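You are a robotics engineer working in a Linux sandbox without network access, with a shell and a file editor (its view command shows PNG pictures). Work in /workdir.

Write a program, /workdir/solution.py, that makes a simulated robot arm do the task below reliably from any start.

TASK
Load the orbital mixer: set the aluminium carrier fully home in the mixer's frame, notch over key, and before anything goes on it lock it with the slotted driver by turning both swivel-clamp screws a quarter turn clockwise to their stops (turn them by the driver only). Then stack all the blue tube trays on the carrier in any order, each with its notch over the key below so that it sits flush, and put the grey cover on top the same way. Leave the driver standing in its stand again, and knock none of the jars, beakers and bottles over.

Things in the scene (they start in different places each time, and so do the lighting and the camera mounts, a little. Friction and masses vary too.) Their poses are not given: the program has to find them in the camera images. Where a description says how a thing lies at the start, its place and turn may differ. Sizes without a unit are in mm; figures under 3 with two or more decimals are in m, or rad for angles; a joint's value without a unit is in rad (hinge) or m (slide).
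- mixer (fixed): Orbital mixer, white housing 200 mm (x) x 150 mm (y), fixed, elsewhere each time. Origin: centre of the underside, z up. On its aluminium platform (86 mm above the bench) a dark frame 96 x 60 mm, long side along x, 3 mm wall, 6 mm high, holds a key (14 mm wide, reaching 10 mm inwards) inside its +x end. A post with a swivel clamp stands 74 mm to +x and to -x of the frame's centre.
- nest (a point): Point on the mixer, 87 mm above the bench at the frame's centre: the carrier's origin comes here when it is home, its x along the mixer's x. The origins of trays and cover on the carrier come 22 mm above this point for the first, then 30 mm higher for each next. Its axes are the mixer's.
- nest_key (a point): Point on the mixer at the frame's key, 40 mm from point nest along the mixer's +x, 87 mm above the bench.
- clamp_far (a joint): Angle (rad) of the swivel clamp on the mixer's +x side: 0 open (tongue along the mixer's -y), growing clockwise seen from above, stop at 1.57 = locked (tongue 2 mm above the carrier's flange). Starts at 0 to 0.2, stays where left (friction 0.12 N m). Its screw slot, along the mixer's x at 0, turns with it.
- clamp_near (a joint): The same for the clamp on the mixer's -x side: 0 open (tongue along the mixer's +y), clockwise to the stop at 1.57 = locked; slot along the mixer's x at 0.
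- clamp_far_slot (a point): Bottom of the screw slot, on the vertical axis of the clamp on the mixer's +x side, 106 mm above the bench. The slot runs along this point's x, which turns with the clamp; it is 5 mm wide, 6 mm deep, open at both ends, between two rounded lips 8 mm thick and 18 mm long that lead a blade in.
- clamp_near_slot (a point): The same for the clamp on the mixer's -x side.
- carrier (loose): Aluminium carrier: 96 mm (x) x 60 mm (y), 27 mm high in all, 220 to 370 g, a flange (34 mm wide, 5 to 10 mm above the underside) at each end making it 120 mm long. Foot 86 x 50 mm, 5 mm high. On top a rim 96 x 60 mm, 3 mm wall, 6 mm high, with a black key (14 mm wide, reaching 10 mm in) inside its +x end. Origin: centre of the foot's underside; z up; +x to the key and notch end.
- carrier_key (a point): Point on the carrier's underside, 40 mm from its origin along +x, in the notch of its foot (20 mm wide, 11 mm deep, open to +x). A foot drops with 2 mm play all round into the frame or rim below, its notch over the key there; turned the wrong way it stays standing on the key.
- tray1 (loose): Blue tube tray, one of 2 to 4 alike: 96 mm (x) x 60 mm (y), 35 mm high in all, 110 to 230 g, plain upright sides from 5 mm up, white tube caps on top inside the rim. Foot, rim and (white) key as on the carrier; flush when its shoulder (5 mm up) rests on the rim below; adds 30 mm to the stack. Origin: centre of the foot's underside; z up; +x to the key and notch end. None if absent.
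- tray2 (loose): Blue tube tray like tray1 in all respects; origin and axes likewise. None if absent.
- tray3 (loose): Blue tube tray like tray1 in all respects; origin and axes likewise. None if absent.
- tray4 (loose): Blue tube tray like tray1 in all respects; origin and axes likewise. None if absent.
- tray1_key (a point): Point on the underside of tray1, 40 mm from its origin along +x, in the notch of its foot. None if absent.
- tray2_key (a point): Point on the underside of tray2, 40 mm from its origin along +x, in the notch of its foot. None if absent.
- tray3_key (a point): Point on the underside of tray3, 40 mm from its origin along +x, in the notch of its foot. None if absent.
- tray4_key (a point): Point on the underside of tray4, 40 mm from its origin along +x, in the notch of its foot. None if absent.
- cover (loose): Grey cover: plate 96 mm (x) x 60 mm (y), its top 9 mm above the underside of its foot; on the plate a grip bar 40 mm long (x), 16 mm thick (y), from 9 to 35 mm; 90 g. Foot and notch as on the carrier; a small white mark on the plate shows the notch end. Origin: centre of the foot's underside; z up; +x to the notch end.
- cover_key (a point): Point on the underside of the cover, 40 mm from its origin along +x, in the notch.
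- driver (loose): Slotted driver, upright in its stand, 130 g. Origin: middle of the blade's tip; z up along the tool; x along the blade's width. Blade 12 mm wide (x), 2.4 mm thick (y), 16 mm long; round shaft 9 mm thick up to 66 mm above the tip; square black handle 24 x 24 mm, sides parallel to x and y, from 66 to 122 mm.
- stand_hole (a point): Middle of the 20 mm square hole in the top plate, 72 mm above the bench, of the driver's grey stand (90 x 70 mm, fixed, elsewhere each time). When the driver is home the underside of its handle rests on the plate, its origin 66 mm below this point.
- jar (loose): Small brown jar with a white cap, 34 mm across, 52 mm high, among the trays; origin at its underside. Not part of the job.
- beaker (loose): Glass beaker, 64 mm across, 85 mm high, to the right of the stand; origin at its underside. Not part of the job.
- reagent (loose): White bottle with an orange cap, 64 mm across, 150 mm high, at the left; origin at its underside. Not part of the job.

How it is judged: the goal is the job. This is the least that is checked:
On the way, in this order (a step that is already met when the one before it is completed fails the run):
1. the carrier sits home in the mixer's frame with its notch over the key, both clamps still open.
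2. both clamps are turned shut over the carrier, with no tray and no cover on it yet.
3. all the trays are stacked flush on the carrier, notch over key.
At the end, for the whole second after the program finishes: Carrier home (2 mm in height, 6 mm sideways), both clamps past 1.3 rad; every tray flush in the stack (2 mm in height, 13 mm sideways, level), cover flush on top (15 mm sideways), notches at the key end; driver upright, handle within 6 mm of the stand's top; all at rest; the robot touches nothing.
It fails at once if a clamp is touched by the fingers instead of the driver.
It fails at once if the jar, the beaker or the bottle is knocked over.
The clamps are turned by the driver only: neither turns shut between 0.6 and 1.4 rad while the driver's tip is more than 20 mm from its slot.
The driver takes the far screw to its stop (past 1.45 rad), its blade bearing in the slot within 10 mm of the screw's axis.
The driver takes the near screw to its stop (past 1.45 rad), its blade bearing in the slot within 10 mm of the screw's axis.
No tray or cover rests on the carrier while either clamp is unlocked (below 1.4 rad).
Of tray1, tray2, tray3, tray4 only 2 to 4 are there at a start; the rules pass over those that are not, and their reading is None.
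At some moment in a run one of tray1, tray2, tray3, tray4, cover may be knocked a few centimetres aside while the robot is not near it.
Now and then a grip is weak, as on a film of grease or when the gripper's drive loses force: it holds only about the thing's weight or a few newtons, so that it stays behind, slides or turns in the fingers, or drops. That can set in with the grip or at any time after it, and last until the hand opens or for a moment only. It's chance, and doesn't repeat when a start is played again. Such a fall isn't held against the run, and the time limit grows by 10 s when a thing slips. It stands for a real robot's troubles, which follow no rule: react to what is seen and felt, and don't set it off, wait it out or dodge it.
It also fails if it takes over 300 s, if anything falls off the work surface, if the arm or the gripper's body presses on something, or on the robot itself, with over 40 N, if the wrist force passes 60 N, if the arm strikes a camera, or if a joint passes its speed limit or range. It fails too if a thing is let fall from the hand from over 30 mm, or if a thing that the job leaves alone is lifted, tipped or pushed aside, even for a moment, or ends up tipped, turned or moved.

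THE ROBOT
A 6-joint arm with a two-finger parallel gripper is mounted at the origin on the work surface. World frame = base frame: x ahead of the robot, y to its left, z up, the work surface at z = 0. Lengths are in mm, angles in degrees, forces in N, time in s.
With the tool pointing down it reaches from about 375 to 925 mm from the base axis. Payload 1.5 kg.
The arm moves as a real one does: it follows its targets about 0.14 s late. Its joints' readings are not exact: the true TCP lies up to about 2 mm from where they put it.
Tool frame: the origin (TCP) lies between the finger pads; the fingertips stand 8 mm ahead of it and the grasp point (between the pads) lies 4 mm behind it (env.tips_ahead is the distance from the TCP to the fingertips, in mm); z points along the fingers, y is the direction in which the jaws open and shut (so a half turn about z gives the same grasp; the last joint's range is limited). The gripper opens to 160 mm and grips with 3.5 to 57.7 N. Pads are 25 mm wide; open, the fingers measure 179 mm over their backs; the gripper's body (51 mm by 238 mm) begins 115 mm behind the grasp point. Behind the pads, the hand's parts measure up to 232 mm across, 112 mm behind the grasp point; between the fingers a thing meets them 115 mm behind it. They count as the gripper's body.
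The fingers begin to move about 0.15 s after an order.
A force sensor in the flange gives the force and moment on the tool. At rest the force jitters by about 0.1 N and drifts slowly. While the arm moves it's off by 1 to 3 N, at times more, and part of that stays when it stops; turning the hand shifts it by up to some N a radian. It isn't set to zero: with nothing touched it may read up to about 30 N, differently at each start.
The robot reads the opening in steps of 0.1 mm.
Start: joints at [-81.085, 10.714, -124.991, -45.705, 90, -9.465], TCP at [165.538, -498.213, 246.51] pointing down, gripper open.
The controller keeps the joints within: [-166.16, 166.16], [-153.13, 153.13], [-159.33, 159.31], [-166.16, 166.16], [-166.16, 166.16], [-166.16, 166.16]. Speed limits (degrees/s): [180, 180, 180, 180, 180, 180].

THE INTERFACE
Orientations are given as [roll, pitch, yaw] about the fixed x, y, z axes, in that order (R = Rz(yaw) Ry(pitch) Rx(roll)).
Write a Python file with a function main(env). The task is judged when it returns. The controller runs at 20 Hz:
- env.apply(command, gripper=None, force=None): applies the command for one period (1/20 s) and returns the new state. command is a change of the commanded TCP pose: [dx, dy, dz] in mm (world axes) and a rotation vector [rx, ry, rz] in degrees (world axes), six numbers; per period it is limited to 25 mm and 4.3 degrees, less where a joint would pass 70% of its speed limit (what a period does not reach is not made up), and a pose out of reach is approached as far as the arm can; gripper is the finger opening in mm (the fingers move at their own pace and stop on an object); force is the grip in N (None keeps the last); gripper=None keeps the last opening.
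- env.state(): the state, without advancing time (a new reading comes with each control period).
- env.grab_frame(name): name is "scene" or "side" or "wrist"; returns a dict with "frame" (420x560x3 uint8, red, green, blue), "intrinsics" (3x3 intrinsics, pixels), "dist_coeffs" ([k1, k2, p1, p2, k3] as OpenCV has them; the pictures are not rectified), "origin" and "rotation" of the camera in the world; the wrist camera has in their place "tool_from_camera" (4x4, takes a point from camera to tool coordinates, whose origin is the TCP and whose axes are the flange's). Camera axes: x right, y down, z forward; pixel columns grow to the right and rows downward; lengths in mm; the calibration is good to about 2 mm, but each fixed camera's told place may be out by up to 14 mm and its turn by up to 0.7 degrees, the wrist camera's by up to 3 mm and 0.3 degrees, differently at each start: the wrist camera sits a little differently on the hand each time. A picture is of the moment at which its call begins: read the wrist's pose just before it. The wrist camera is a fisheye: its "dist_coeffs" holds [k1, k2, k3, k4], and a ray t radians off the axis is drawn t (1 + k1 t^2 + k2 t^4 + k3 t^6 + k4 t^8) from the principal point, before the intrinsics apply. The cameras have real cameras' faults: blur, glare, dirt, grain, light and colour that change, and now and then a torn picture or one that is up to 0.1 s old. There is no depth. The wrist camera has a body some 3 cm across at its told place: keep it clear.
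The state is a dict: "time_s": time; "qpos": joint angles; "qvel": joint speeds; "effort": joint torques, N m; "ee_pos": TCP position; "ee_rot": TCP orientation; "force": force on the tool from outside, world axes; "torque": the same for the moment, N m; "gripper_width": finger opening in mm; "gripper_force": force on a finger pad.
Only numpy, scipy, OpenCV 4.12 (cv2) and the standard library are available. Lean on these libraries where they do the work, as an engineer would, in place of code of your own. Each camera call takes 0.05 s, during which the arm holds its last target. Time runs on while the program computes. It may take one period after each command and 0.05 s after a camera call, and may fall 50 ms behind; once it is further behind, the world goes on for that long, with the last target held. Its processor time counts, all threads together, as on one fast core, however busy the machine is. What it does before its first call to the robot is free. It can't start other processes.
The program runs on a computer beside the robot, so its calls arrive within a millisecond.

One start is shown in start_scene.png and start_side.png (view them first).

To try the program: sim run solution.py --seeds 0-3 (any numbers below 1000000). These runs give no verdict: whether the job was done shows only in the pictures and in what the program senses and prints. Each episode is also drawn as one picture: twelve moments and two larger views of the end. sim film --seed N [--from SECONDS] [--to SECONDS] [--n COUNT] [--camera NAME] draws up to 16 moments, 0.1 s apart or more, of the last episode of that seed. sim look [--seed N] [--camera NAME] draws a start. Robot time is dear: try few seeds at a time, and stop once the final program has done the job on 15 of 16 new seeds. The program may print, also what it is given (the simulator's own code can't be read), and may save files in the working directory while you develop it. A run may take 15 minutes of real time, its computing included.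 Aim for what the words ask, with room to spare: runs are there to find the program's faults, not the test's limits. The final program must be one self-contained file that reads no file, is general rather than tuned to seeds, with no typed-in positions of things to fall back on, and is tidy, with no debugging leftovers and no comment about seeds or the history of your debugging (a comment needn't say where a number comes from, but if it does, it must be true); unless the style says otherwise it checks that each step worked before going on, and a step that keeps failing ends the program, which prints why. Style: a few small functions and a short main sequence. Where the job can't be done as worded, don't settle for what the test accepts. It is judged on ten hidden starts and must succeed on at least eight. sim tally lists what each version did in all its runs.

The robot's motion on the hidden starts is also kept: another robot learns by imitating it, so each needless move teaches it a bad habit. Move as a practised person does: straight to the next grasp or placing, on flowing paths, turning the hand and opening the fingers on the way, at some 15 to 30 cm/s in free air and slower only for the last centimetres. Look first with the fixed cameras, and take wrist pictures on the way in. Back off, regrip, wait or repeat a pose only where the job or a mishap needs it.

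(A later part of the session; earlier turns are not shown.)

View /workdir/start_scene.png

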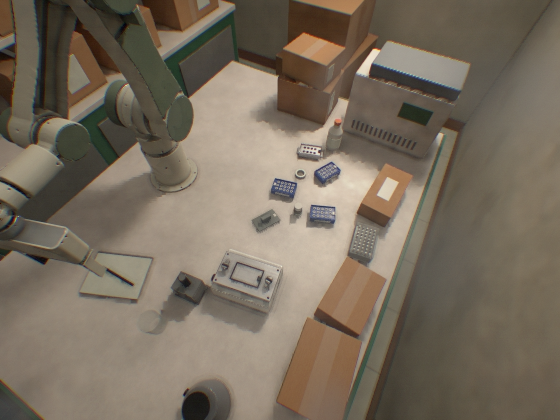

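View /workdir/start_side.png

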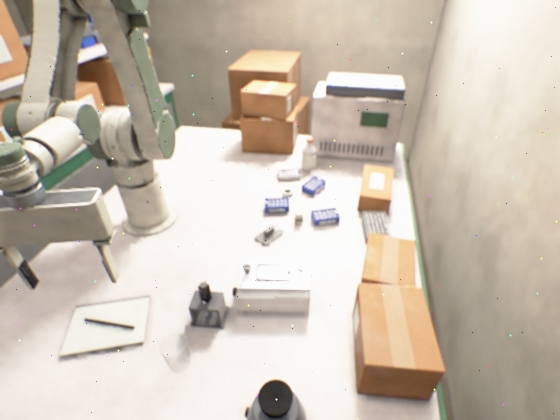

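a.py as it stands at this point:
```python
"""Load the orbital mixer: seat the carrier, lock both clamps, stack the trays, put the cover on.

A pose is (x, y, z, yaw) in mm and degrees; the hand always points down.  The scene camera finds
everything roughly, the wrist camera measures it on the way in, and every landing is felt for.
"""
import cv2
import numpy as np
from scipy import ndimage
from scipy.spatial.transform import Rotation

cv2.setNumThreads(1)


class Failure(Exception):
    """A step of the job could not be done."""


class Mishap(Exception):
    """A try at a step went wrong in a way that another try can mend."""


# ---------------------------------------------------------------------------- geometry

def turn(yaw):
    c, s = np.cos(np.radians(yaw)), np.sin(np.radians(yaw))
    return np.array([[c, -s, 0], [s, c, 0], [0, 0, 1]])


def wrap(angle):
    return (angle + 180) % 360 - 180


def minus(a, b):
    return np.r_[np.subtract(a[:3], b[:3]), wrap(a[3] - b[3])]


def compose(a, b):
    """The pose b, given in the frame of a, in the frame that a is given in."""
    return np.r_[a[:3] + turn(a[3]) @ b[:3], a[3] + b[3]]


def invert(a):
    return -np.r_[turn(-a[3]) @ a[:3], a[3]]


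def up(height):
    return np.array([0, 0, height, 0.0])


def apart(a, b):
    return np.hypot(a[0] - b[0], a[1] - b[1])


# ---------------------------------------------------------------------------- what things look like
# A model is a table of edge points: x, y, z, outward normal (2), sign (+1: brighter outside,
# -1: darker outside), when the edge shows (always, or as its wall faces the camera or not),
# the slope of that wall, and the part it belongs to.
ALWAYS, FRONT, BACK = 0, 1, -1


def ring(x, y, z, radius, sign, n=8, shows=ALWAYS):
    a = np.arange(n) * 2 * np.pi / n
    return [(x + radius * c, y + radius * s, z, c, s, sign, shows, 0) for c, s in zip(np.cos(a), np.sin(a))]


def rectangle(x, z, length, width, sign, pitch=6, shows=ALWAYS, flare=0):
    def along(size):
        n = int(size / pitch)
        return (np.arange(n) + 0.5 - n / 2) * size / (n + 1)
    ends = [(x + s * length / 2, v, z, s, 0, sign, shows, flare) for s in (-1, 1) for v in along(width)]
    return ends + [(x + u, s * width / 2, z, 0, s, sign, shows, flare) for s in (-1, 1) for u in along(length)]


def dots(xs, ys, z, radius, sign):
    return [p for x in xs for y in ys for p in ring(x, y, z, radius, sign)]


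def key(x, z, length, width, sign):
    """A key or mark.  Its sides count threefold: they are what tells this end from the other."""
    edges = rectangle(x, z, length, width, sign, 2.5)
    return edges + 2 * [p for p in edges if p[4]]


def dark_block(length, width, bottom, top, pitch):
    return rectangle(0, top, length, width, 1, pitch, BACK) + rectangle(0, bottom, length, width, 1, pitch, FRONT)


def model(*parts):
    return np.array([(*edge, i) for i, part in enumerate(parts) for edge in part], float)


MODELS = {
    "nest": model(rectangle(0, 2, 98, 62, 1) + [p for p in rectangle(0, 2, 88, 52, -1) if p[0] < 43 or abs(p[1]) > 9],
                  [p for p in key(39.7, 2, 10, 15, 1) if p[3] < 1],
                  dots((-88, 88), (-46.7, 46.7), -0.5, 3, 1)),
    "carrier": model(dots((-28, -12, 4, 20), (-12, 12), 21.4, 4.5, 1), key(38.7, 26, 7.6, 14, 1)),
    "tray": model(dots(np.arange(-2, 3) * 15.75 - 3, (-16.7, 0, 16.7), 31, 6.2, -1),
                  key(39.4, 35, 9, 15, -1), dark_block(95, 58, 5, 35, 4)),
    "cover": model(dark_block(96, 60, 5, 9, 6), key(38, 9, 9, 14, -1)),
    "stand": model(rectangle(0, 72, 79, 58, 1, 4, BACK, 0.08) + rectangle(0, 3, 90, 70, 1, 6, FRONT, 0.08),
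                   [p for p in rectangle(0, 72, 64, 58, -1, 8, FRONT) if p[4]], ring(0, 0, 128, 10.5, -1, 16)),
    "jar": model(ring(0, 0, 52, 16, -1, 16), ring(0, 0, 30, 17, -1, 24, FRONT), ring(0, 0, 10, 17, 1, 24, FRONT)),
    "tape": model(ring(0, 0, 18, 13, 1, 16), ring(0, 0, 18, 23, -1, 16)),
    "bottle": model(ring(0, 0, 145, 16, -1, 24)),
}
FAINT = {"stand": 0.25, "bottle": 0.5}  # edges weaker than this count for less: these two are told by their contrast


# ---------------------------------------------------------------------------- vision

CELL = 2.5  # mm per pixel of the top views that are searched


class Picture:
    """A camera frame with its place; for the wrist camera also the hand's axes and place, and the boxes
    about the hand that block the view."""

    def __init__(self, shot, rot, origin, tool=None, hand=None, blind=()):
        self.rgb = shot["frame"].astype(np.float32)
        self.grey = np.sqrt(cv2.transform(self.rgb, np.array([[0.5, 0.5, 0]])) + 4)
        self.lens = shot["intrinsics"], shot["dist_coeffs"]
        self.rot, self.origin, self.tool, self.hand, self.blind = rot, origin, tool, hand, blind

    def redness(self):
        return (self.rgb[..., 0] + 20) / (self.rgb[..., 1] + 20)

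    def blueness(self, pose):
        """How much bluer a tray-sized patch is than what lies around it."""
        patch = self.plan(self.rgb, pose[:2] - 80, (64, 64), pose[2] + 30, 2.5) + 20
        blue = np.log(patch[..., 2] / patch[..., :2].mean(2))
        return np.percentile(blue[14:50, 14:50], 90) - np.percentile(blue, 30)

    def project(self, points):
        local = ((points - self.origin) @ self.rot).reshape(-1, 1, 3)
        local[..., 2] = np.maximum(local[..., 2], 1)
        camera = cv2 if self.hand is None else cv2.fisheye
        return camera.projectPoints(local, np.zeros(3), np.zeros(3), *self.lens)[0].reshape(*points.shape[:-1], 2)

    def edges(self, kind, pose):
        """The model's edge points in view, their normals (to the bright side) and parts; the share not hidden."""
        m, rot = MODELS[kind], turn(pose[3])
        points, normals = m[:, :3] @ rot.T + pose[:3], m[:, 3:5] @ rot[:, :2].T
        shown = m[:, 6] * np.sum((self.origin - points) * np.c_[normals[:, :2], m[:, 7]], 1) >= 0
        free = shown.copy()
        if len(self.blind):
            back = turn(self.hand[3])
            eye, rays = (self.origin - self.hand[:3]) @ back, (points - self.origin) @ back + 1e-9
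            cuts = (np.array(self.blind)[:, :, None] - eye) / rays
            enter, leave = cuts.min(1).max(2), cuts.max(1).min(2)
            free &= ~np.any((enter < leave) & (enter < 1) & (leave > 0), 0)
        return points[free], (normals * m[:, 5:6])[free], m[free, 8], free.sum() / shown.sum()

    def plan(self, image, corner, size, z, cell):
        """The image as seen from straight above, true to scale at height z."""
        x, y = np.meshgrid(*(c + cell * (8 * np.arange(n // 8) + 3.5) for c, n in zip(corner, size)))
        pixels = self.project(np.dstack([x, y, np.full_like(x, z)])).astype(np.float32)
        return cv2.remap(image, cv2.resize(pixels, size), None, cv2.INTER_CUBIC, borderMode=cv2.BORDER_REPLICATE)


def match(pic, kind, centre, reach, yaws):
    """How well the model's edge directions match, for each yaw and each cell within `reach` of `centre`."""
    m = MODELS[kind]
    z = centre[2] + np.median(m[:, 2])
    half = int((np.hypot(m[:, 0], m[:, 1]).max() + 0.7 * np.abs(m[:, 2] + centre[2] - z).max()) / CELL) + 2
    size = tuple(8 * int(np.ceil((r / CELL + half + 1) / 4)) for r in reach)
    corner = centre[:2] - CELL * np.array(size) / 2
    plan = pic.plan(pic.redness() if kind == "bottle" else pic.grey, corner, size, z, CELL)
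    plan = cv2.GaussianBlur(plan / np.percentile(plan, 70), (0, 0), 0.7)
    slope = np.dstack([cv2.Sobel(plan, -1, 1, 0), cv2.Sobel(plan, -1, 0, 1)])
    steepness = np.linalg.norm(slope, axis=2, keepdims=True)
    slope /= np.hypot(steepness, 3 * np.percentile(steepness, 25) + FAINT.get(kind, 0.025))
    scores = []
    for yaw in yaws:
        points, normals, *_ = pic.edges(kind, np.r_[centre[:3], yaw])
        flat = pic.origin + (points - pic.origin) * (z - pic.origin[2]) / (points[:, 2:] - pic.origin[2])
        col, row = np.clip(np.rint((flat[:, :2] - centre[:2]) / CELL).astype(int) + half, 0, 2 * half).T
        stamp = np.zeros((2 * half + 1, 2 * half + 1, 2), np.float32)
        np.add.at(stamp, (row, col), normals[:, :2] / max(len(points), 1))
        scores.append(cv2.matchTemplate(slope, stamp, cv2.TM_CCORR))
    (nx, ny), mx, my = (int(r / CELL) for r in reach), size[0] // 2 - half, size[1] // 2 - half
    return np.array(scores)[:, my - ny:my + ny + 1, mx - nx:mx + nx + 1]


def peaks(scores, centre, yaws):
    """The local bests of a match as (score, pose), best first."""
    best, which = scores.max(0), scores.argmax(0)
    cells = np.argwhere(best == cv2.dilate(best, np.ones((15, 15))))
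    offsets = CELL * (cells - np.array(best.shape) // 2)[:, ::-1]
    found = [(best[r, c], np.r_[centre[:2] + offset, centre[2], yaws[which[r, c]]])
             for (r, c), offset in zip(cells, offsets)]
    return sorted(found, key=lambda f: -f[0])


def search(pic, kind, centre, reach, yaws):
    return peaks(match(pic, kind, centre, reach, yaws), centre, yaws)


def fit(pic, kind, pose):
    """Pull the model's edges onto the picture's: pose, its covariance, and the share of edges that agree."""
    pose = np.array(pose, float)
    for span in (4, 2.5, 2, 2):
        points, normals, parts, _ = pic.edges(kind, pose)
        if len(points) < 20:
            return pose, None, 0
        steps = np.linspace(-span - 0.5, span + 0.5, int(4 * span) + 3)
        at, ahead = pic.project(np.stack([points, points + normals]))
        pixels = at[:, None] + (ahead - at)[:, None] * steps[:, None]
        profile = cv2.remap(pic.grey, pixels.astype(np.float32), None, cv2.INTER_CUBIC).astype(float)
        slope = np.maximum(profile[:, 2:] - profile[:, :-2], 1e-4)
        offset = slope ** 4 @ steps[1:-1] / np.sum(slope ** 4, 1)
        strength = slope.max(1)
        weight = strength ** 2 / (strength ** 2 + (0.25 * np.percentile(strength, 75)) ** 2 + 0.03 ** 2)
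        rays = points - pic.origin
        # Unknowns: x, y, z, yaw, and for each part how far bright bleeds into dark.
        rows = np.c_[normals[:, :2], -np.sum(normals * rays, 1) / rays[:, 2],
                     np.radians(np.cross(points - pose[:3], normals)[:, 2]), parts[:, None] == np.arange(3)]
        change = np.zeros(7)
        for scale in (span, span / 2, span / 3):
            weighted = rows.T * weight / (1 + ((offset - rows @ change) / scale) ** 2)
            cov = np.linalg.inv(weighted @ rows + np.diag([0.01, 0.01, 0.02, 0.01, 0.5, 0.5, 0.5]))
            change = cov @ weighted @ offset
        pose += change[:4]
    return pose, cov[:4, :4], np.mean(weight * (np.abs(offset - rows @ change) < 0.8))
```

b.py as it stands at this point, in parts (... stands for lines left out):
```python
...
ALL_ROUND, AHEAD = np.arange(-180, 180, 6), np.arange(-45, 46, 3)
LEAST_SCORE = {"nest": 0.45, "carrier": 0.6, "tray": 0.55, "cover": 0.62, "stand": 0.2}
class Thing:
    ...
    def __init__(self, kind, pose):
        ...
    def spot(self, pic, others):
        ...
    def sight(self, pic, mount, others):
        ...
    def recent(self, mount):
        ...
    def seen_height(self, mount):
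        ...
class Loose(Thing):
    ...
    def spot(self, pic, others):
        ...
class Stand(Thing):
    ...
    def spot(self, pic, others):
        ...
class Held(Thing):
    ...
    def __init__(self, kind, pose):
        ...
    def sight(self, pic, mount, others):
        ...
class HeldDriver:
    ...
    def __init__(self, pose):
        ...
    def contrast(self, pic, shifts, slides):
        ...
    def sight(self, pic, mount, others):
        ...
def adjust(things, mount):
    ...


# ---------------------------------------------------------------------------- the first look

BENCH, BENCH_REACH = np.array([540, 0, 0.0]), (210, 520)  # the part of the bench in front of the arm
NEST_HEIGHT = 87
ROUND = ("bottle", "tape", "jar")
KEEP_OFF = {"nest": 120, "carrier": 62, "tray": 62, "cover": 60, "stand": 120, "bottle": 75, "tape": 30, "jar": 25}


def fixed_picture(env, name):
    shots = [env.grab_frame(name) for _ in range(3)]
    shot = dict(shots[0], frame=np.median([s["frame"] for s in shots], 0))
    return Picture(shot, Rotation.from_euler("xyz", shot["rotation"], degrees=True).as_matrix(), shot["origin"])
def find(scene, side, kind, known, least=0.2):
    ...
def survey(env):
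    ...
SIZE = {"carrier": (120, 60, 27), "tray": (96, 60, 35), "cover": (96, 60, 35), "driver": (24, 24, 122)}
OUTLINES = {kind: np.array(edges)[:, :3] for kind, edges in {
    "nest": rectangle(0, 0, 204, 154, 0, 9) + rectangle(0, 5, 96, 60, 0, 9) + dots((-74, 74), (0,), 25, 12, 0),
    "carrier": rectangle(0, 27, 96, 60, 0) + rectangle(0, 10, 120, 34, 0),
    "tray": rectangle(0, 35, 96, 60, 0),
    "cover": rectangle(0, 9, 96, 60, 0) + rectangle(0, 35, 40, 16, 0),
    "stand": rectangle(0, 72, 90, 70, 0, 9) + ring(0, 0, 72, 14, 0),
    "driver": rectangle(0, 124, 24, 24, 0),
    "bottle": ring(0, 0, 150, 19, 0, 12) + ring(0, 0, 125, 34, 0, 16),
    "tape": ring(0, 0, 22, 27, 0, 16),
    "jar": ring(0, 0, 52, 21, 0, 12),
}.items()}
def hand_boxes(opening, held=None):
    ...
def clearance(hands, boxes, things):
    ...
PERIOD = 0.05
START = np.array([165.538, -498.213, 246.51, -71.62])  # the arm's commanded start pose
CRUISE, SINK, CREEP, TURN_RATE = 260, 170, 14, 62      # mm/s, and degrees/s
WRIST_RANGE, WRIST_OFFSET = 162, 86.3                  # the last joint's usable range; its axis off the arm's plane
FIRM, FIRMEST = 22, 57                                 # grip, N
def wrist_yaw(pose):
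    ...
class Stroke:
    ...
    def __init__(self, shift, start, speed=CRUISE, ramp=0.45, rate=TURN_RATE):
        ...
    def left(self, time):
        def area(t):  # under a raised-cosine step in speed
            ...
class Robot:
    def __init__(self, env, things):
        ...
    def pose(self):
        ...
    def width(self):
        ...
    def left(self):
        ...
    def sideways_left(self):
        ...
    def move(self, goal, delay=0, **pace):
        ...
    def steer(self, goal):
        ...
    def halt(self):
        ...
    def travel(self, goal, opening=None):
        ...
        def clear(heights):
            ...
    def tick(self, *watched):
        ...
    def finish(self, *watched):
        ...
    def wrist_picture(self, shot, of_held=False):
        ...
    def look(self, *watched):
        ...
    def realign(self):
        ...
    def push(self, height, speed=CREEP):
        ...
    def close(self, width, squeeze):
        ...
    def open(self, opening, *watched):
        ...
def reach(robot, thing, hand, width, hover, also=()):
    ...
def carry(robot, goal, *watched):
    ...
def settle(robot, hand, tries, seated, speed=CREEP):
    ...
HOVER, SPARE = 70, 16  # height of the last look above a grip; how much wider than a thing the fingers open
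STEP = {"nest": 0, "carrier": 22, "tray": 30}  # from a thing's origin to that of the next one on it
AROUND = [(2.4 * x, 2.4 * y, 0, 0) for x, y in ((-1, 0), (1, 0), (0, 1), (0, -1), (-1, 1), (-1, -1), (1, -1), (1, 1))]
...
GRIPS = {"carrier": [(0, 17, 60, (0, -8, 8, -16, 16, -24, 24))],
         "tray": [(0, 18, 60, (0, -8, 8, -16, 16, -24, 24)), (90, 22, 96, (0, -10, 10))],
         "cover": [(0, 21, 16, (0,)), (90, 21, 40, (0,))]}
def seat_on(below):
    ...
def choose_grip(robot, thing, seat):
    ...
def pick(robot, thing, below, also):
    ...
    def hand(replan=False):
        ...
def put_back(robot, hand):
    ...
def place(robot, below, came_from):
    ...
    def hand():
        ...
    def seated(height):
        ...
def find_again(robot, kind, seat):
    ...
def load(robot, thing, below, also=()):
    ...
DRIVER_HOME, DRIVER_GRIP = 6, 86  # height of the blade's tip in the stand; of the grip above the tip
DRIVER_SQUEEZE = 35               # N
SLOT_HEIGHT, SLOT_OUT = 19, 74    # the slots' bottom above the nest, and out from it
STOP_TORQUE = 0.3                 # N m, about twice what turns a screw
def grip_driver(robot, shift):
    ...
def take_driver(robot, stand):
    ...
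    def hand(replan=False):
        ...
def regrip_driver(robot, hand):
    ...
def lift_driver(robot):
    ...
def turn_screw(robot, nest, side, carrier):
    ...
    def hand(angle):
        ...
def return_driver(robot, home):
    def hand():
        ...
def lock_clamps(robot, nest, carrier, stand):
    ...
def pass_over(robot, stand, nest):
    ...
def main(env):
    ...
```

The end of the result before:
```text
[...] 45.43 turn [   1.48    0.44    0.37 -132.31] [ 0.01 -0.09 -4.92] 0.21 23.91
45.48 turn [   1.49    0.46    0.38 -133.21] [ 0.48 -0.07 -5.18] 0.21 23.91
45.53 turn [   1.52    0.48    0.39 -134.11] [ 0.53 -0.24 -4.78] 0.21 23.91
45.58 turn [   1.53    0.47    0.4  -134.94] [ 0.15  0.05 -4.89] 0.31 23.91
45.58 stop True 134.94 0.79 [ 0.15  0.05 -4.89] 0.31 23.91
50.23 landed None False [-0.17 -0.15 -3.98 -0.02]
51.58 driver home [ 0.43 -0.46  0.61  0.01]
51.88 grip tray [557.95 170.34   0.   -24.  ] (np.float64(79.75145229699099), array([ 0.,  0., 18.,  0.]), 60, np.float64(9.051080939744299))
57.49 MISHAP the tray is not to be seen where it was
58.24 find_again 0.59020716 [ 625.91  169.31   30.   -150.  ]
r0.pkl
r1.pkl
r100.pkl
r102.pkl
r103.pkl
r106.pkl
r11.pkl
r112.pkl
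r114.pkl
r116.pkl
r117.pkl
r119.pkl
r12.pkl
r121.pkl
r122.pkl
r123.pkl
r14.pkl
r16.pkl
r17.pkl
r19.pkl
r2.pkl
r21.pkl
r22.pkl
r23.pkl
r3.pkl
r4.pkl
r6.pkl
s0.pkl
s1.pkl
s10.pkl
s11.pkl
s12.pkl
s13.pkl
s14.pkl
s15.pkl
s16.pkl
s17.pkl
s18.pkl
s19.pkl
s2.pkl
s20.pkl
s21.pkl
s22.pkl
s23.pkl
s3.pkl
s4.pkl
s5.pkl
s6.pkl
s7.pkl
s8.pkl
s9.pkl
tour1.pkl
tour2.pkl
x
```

```bash
cd /workdir && python3 - <<'X'
s=open('a.py').read()
old=s[s.index("    def blueness"):s.index("    def project")]
new='''    def blueness(self, pose):
        """How much bluer the top of a tray at this pose would be than what lies around it."""
        grid = np.mgrid[-80:81:4, -80:81:4, 30:31].T[0]
        pixels = self.project(grid @ turn(pose[3]).T + pose[:3]).astype(np.float32)
        patch = cv2.remap(self.rgb, pixels, None, cv2.INTER_LINEAR) + 20
        blue = np.log(patch[..., 2] / patch[..., :2].mean(2))
        return np.percentile(blue[13:28, 9:32], 65) - np.percentile(blue, 30)

'''
open('a.py','w').write(s.replace(old,new))
X
cat > t7.py <<'X'
exec(open('a.py').read()); exec(open('b.py').read())
import pickle,sys,os
np.set_printoptions(precision=0,suppress=True,linewidth=220)
class E:
    def __init__(s,d): s.d={k:list(v) for k,v in d.items() if k in('scene','side')}
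    def grab_frame(s,n): return s.d[n].pop(0)
for k in sys.argv[1:]:
    d=pickle.load(open('d/%s.pkl'%k,'rb'))
    if 'shots' in d: d={n:[f for m,s,f in d['shots'] if m==n] for n in('scene','side')}
    sc,si=fixed_picture(E(d),'scene'),fixed_picture(E(d),'side')
    th=survey(E(d)); tr=[t for t in th if t.kind=='tray']
    print(k,len(tr),'min %.0f'%min(apart(a.pose,b.pose) for a in tr for b in tr if a is not b),'cov %.0f'%min(apart(a.pose,b.pose) for a in tr for b in th if b.kind=='cover'),[t.kind for t in th].count('tape'),' '.join('%s%.2f(%.2f %.2f)'%('*' if any(apart(p,t.pose)<1 for t in tr) else '',s,sc.blueness(p),si.blueness(p)) for s,p in search(sc,'tray',BENCH,BENCH_REACH,ALL_ROUND)[:7]))
X
python3 t7.py r11 r4 s{0..23}
```

```text
r11 2 min 189 cov 204 1 *0.83(0.40 0.28) *0.76(0.49 0.29) 0.46(0.02 0.02) 0.44(0.04 0.01) 0.42(0.07 0.00) 0.40(0.09 0.02) 0.38(0.03 0.01)
Traceback (most recent call last):
  File "/workdir/t7.py", line 10, in <module>
    sc,si=fixed_picture(E(d),'scene'),fixed_picture(E(d),'side')
                                      ~~~~~~~~~~~~~^^^^^^^^^^^^^
  File "<string>", line 159, in fixed_picture
  File "/workdir/t7.py", line 6, in grab_frame
    def grab_frame(s,n): return s.d[n].pop(0)
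                                ~~~~~~~~~~^^^
IndexError: pop from empty list
```

```bash
cd /workdir && python3 t7.py s{0..23}
```

```text
s0 4 min 150 cov 134 1 *0.76(0.31 0.19) *0.74(0.28 0.18) *0.71(0.17 0.15) *0.70(0.28 0.19) 0.39(0.04 0.00) 0.39(0.04 0.01) 0.37(0.03 0.02)
s1 3 min 217 cov 128 1 *0.85(0.30 0.20) *0.77(0.31 0.19) *0.76(0.35 0.16) 0.51(0.05 0.01) 0.43(0.01 0.01) 0.42(0.05 0.01) 0.40(0.05 0.01)
s2 3 min 159 cov 203 1 *0.83(0.17 0.16) *0.80(0.24 0.18) *0.80(0.16 0.14) 0.49(0.04 0.03) 0.44(0.05 0.02) 0.41(0.04 0.03) 0.38(-0.10 0.01)
s3 3 min 130 cov 160 1 *0.87(0.31 0.19) *0.78(0.31 0.18) *0.78(0.36 0.19) 0.47(-0.02 0.01) 0.41(0.02 0.03) 0.41(0.05 0.03) 0.38(0.03 0.02)
s4 4 min 126 cov 155 1 *0.90(0.38 0.21) *0.79(0.36 0.18) *0.77(0.38 0.17) *0.73(0.36 0.13) 0.44(0.28 0.16) 0.40(0.02 0.01) 0.40(0.02 0.01)
s5 4 min 154 cov 149 1 *0.81(0.32 0.14) *0.81(0.34 0.21) *0.72(0.26 0.23) *0.71(0.26 0.23) 0.51(0.03 0.03) 0.44(0.16 0.01) 0.42(0.03 -0.00)
s6 4 min 145 cov 194 1 *0.89(0.34 0.18) *0.78(0.36 0.16) *0.76(0.37 0.18) *0.73(0.37 0.19) 0.42(0.04 -0.01) 0.42(0.05 0.02) 0.41(0.03 -0.00)
s7 4 min 135 cov 147 1 *0.90(0.36 0.20) *0.83(0.40 0.19) *0.77(0.38 0.15) *0.77(0.39 0.20) 0.42(0.04 0.04) 0.41(0.06 0.01) 0.41(0.06 -0.00)
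s8 4 min 133 cov 149 1 *0.86(0.37 0.18) *0.79(0.39 0.18) *0.75(0.41 0.19) *0.72(0.37 0.18) 0.49(0.24 0.19) 0.44(0.06 0.02) 0.43(0.24 0.19)
s9 2 min 189 cov 147 1 *0.74(0.25 0.16) *0.68(0.14 0.14) 0.45(0.18 0.03) 0.42(0.04 0.04) 0.38(0.03 0.01) 0.37(0.05 0.02) 0.37(0.05 0.03)
s10 4 min 143 cov 119 1 *0.83(0.38 0.21) *0.81(0.25 0.19) *0.80(0.38 0.25) *0.75(0.28 0.18) 0.45(0.07 0.01) 0.43(0.04 0.03) 0.43(0.07 0.04)
s11 2 min 189 cov 204 1 *0.83(0.40 0.28) *0.76(0.49 0.29) 0.46(0.02 0.02) 0.44(0.04 0.01) 0.42(0.07 0.00) 0.40(0.09 0.02) 0.38(0.03 0.01)
s12 3 min 146 cov 228 1 *0.83(0.26 0.26) *0.80(0.43 0.29) *0.73(0.40 0.24) 0.50(0.04 0.01) 0.48(0.04 0.01) 0.42(0.02 0.03) 0.41(0.03 0.03)
s13 2 min 230 cov 141 1 *0.84(0.27 0.20) *0.73(0.21 0.13) 0.53(0.05 0.01) 0.47(0.05 0.01) 0.46(0.03 0.00) 0.45(-0.00 -0.01) 0.41(0.05 0.01)
s14 4 min 158 cov 108 1 *0.85(0.41 0.18) *0.82(0.43 0.17) *0.81(0.37 0.14) *0.78(0.41 0.15) 0.43(0.05 0.00) 0.41(0.04 0.02) 0.39(0.05 0.01)
s15 3 min 145 cov 120 1 *0.89(0.47 0.23) *0.79(0.43 0.25) *0.74(0.44 0.11) 0.44(0.01 0.02) 0.41(0.02 0.02) 0.37(0.00 0.01) 0.37(0.01 0.02)
s16 3 min 202 cov 197 1 *0.89(0.37 0.24) *0.75(0.31 0.22) *0.75(0.38 0.21) 0.46(0.05 0.02) 0.45(0.03 0.01) 0.41(0.04 0.02) 0.40(0.06 0.03)
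s17 2 min 335 cov 178 1 *0.77(0.23 0.05) *0.73(0.27 0.09) 0.49(0.10 0.06) 0.46(0.03 0.01) 0.45(0.01 -0.01) 0.42(0.04 0.01) 0.41(0.03 0.02)
s18 4 min 170 cov 140 1 *0.87(0.53 0.29) *0.86(0.44 0.22) *0.77(0.46 0.30) *0.73(0.44 0.30) 0.41(0.03 0.02) 0.40(0.05 0.01) 0.38(0.04 0.02)
s19 3 min 151 cov 179 1 *0.86(0.42 0.19) *0.76(0.41 0.19) *0.75(0.36 0.18) 0.47(0.09 0.04) 0.43(0.03 0.03) 0.39(0.03 0.01) 0.38(0.03 0.05)
s20 2 min 289 cov 248 1 *0.84(0.41 0.26) *0.73(0.49 0.27) 0.42(0.06 0.02) 0.39(0.03 0.02) 0.37(0.05 0.03) 0.37(0.07 0.04) 0.37(0.04 0.03)
s21 2 min 165 cov 177 1 *0.85(0.17 0.19) *0.77(0.18 0.20) 0.41(0.02 0.02) 0.41(0.07 0.03) 0.40(0.07 -0.00) 0.39(0.05 0.03) 0.39(0.03 0.04)
s22 4 min 160 cov 114 1 *0.78(0.29 0.29) *0.75(0.24 0.30) *0.70(0.26 0.31) *0.65(0.24 0.31) 0.44(0.00 -0.00) 0.40(-0.06 0.02) 0.40(-0.01 0.04)
s23 4 min 123 cov 171 1 *0.89(0.45 0.23) *0.79(0.45 0.25) *0.75(0.50 0.26) *0.74(0.40 0.23) 0.49(0.08 0.04) 0.49(0.07 0.04) 0.45(0.08 0.04)
```

```bash
cd /workdir && cat > t8.py <<'X'
exec(open('t7.py').read().split('for k in')[0])
ims=[]
for k in ['s17','s9']:
  d=pickle.load(open('d/%s.pkl'%k,'rb'))
  sc,si=fixed_picture(E(d),'scene'),fixed_picture(E(d),'side')
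  row=[]
  for p in (sc,si):
    im=p.plan(p.rgb,np.array([330,-100]),(400,640),30,1.0)[...,::-1].clip(0,255).astype(np.uint8).copy()
    for s,q in search(sc,'tray',BENCH,BENCH_REACH,ALL_ROUND)[:4]: cv2.putText(im,'%.2f'%s,(int(q[0]-330),int(q[1]+100)),0,.4,(0,0,255))
    ims.append(im)
  print([('%.2f'%s,q,'%.2f'%si.blueness(q)) for s,q in search(si,'tray',BENCH,BENCH_REACH,ALL_ROUND)[:5]])
cv2.imwrite('v.png',np.hstack(ims))
X
python3 t8.py
```

View /workdir/v.png

```text
[('0.69', array([435., -48.,   0., -18.]), '0.06'), ('0.58', array([ 648.,  202.,    0., -162.]), '0.13'), ('0.47', array([428., 375.,   0., 132.]), '0.03'), ('0.45', array([490., 142.,   0., 156.]), '0.08'), ('0.38', array([ 608., -368.,    0.,  174.]), '0.02')]
[('0.55', array([ 422.,  185.,    0., -132.]), '0.15'), ('0.46', array([ 450.,  365.,    0., -162.]), '0.03'), ('0.46', array([568., 300.,   0.,  42.]), '0.18'), ('0.36', array([415., 152.,   0., -42.]), '0.17'), ('0.36', array([662., 152.,   0., -72.]), '0.04')]
```

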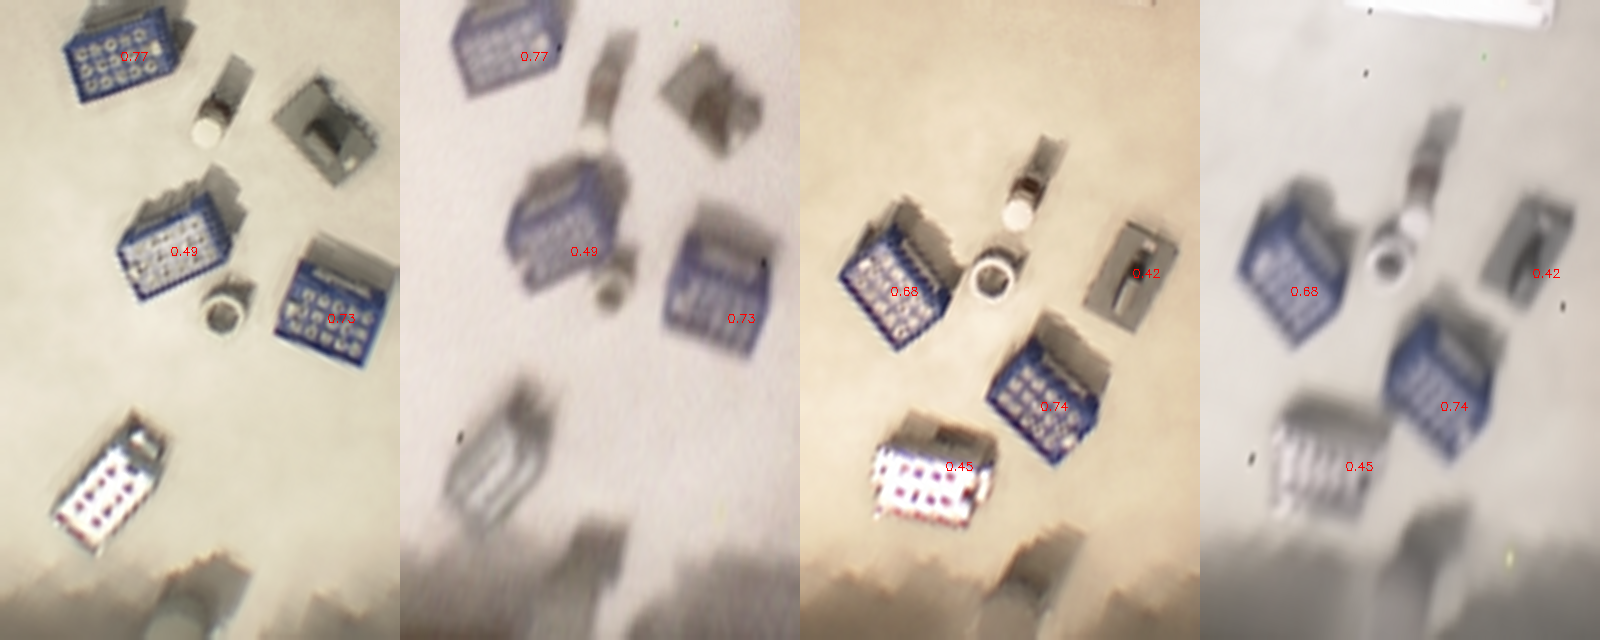

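```bash
cd /workdir && sed -i 's/blue\[13:28, 9:32\], 65/blue[11:30, 7:34], 90/' a.py && sed -i 's/"tray": 62, "cover": 60/"tray": 62, "cover": 60/' b.py && python3 t7.py r11 s{0..23}
```

```text
r11 4 min 68 cov 138 1 *0.83(0.55 0.34) *0.76(0.64 0.40) 0.46(0.09 0.03) 0.44(0.10 0.03) 0.42(0.10 0.02) 0.40(0.17 0.05) 0.38(0.04 0.02)
s0 4 min 150 cov 134 1 *0.76(0.38 0.32) *0.74(0.42 0.26) *0.71(0.31 0.19) *0.70(0.40 0.28) 0.39(0.06 0.01) 0.39(0.07 0.07) 0.37(0.08 0.02)
s1 4 min 75 cov 107 1 *0.85(0.42 0.24) *0.77(0.41 0.30) *0.76(0.47 0.22) 0.51(0.07 0.02) 0.43(0.08 0.03) 0.42(0.09 0.02) 0.40(0.09 0.02)
s2 3 min 159 cov 203 1 *0.83(0.22 0.27) *0.80(0.29 0.25) *0.80(0.24 0.26) 0.49(0.08 0.04) 0.44(0.09 0.03) 0.41(0.08 0.05) 0.38(0.02 0.02)
s3 4 min 70 cov 160 1 *0.87(0.38 0.29) *0.78(0.38 0.26) *0.78(0.44 0.29) 0.47(0.02 0.03) 0.41(0.04 0.04) 0.41(0.09 0.05) 0.38(0.06 0.04)
s4 4 min 126 cov 155 1 *0.90(0.51 0.30) *0.79(0.50 0.27) *0.77(0.49 0.25) *0.73(0.47 0.19) 0.44(0.41 0.23) 0.40(0.09 0.04) 0.40(0.08 0.04)
s5 4 min 154 cov 149 1 *0.81(0.45 0.42) *0.81(0.46 0.32) *0.72(0.46 0.32) *0.71(0.42 0.32) 0.51(0.09 0.03) 0.44(0.22 0.01) 0.42(0.07 0.05)
s6 4 min 145 cov 194 1 *0.89(0.42 0.27) *0.78(0.48 0.25) *0.76(0.49 0.29) *0.73(0.49 0.27) 0.42(0.11 0.02) 0.42(0.11 0.04) 0.41(0.06 0.03)
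s7 4 min 135 cov 147 1 *0.90(0.44 0.31) *0.83(0.47 0.28) *0.77(0.52 0.24) *0.77(0.49 0.29) 0.42(0.10 0.05) 0.41(0.10 0.03) 0.41(0.08 0.03)
s8 4 min 133 cov 149 1 *0.86(0.48 0.32) *0.79(0.50 0.28) *0.75(0.54 0.30) *0.72(0.50 0.31) 0.49(0.43 0.28) 0.44(0.09 0.03) 0.43(0.45 0.31)
s9 3 min 82 cov 114 1 *0.74(0.43 0.23) *0.68(0.33 0.21) 0.45(0.21 0.04) 0.42(0.06 0.05) 0.38(0.09 0.01) 0.37(0.10 0.03) 0.37(0.08 0.03)
s10 4 min 143 cov 119 1 *0.83(0.45 0.28) *0.81(0.37 0.25) *0.80(0.50 0.36) *0.75(0.40 0.22) 0.45(0.10 0.05) 0.43(0.05 0.04) 0.43(0.10 0.04)
s11 4 min 68 cov 138 1 *0.83(0.55 0.34) *0.76(0.64 0.40) 0.46(0.09 0.03) 0.44(0.10 0.03) 0.42(0.10 0.02) 0.40(0.17 0.05) 0.38(0.04 0.02)
s12 4 min 79 cov 228 1 *0.83(0.33 0.42) *0.80(0.55 0.45) *0.73(0.52 0.36) 0.50(0.06 0.02) 0.48(0.06 0.02) 0.42(0.11 0.06) 0.41(0.06 0.04)
s13 2 min 230 cov 141 1 *0.84(0.37 0.26) *0.73(0.30 0.18) 0.53(0.09 0.01) 0.47(0.08 0.01) 0.46(0.08 0.01) 0.45(0.03 0.01) 0.41(0.09 0.02)
s14 4 min 158 cov 108 1 *0.85(0.51 0.23) *0.82(0.55 0.23) *0.81(0.53 0.18) *0.78(0.55 0.20) 0.43(0.11 0.03) 0.41(0.10 0.03) 0.39(0.11 0.02)
s15 4 min 79 cov 120 1 *0.89(0.56 0.39) *0.79(0.57 0.39) *0.74(0.58 0.17) 0.44(0.08 0.03) 0.41(0.12 0.02) 0.37(0.02 0.02) 0.37(0.07 0.03)
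s16 4 min 70 cov 197 1 *0.89(0.45 0.34) *0.75(0.44 0.29) *0.75(0.45 0.29) 0.46(0.09 0.03) 0.45(0.09 0.03) 0.41(0.08 0.05) 0.40(0.09 0.04)
s17 3 min 171 cov 178 1 *0.77(0.33 0.10) *0.73(0.40 0.15) *0.49(0.27 0.12) 0.46(0.07 0.05) 0.45(0.05 0.02) 0.42(0.10 0.04) 0.41(0.12 0.02)
s18 4 min 170 cov 140 1 *0.87(0.67 0.44) *0.86(0.57 0.36) *0.77(0.62 0.41) *0.73(0.63 0.41) 0.41(0.08 0.04) 0.40(0.07 0.02) 0.38(0.11 0.06)
s19 3 min 151 cov 179 1 *0.86(0.53 0.26) *0.76(0.54 0.27) *0.75(0.52 0.29) 0.47(0.12 0.05) 0.43(0.08 0.04) 0.39(0.07 0.02) 0.38(0.07 0.06)
s20 4 min 77 cov 240 1 *0.84(0.50 0.45) *0.73(0.58 0.34) 0.42(0.09 0.03) 0.39(0.12 0.04) 0.37(0.13 0.05) 0.37(0.10 0.07) 0.37(0.05 0.05)
s21 3 min 80 cov 177 1 *0.85(0.19 0.23) *0.77(0.21 0.23) 0.41(0.08 0.04) 0.41(0.08 0.04) 0.40(0.11 0.03) 0.39(0.07 0.07) 0.39(0.08 0.05)
s22 4 min 160 cov 114 1 *0.78(0.38 0.49) *0.75(0.31 0.43) *0.70(0.33 0.42) *0.65(0.33 0.47) 0.44(0.07 0.01) 0.40(0.02 0.03) 0.40(0.02 0.05)
s23 4 min 123 cov 171 1 *0.89(0.59 0.37) *0.79(0.60 0.37) *0.75(0.61 0.40) *0.74(0.57 0.36) 0.49(0.11 0.06) 0.49(0.11 0.05) 0.45(0.11 0.05)
```

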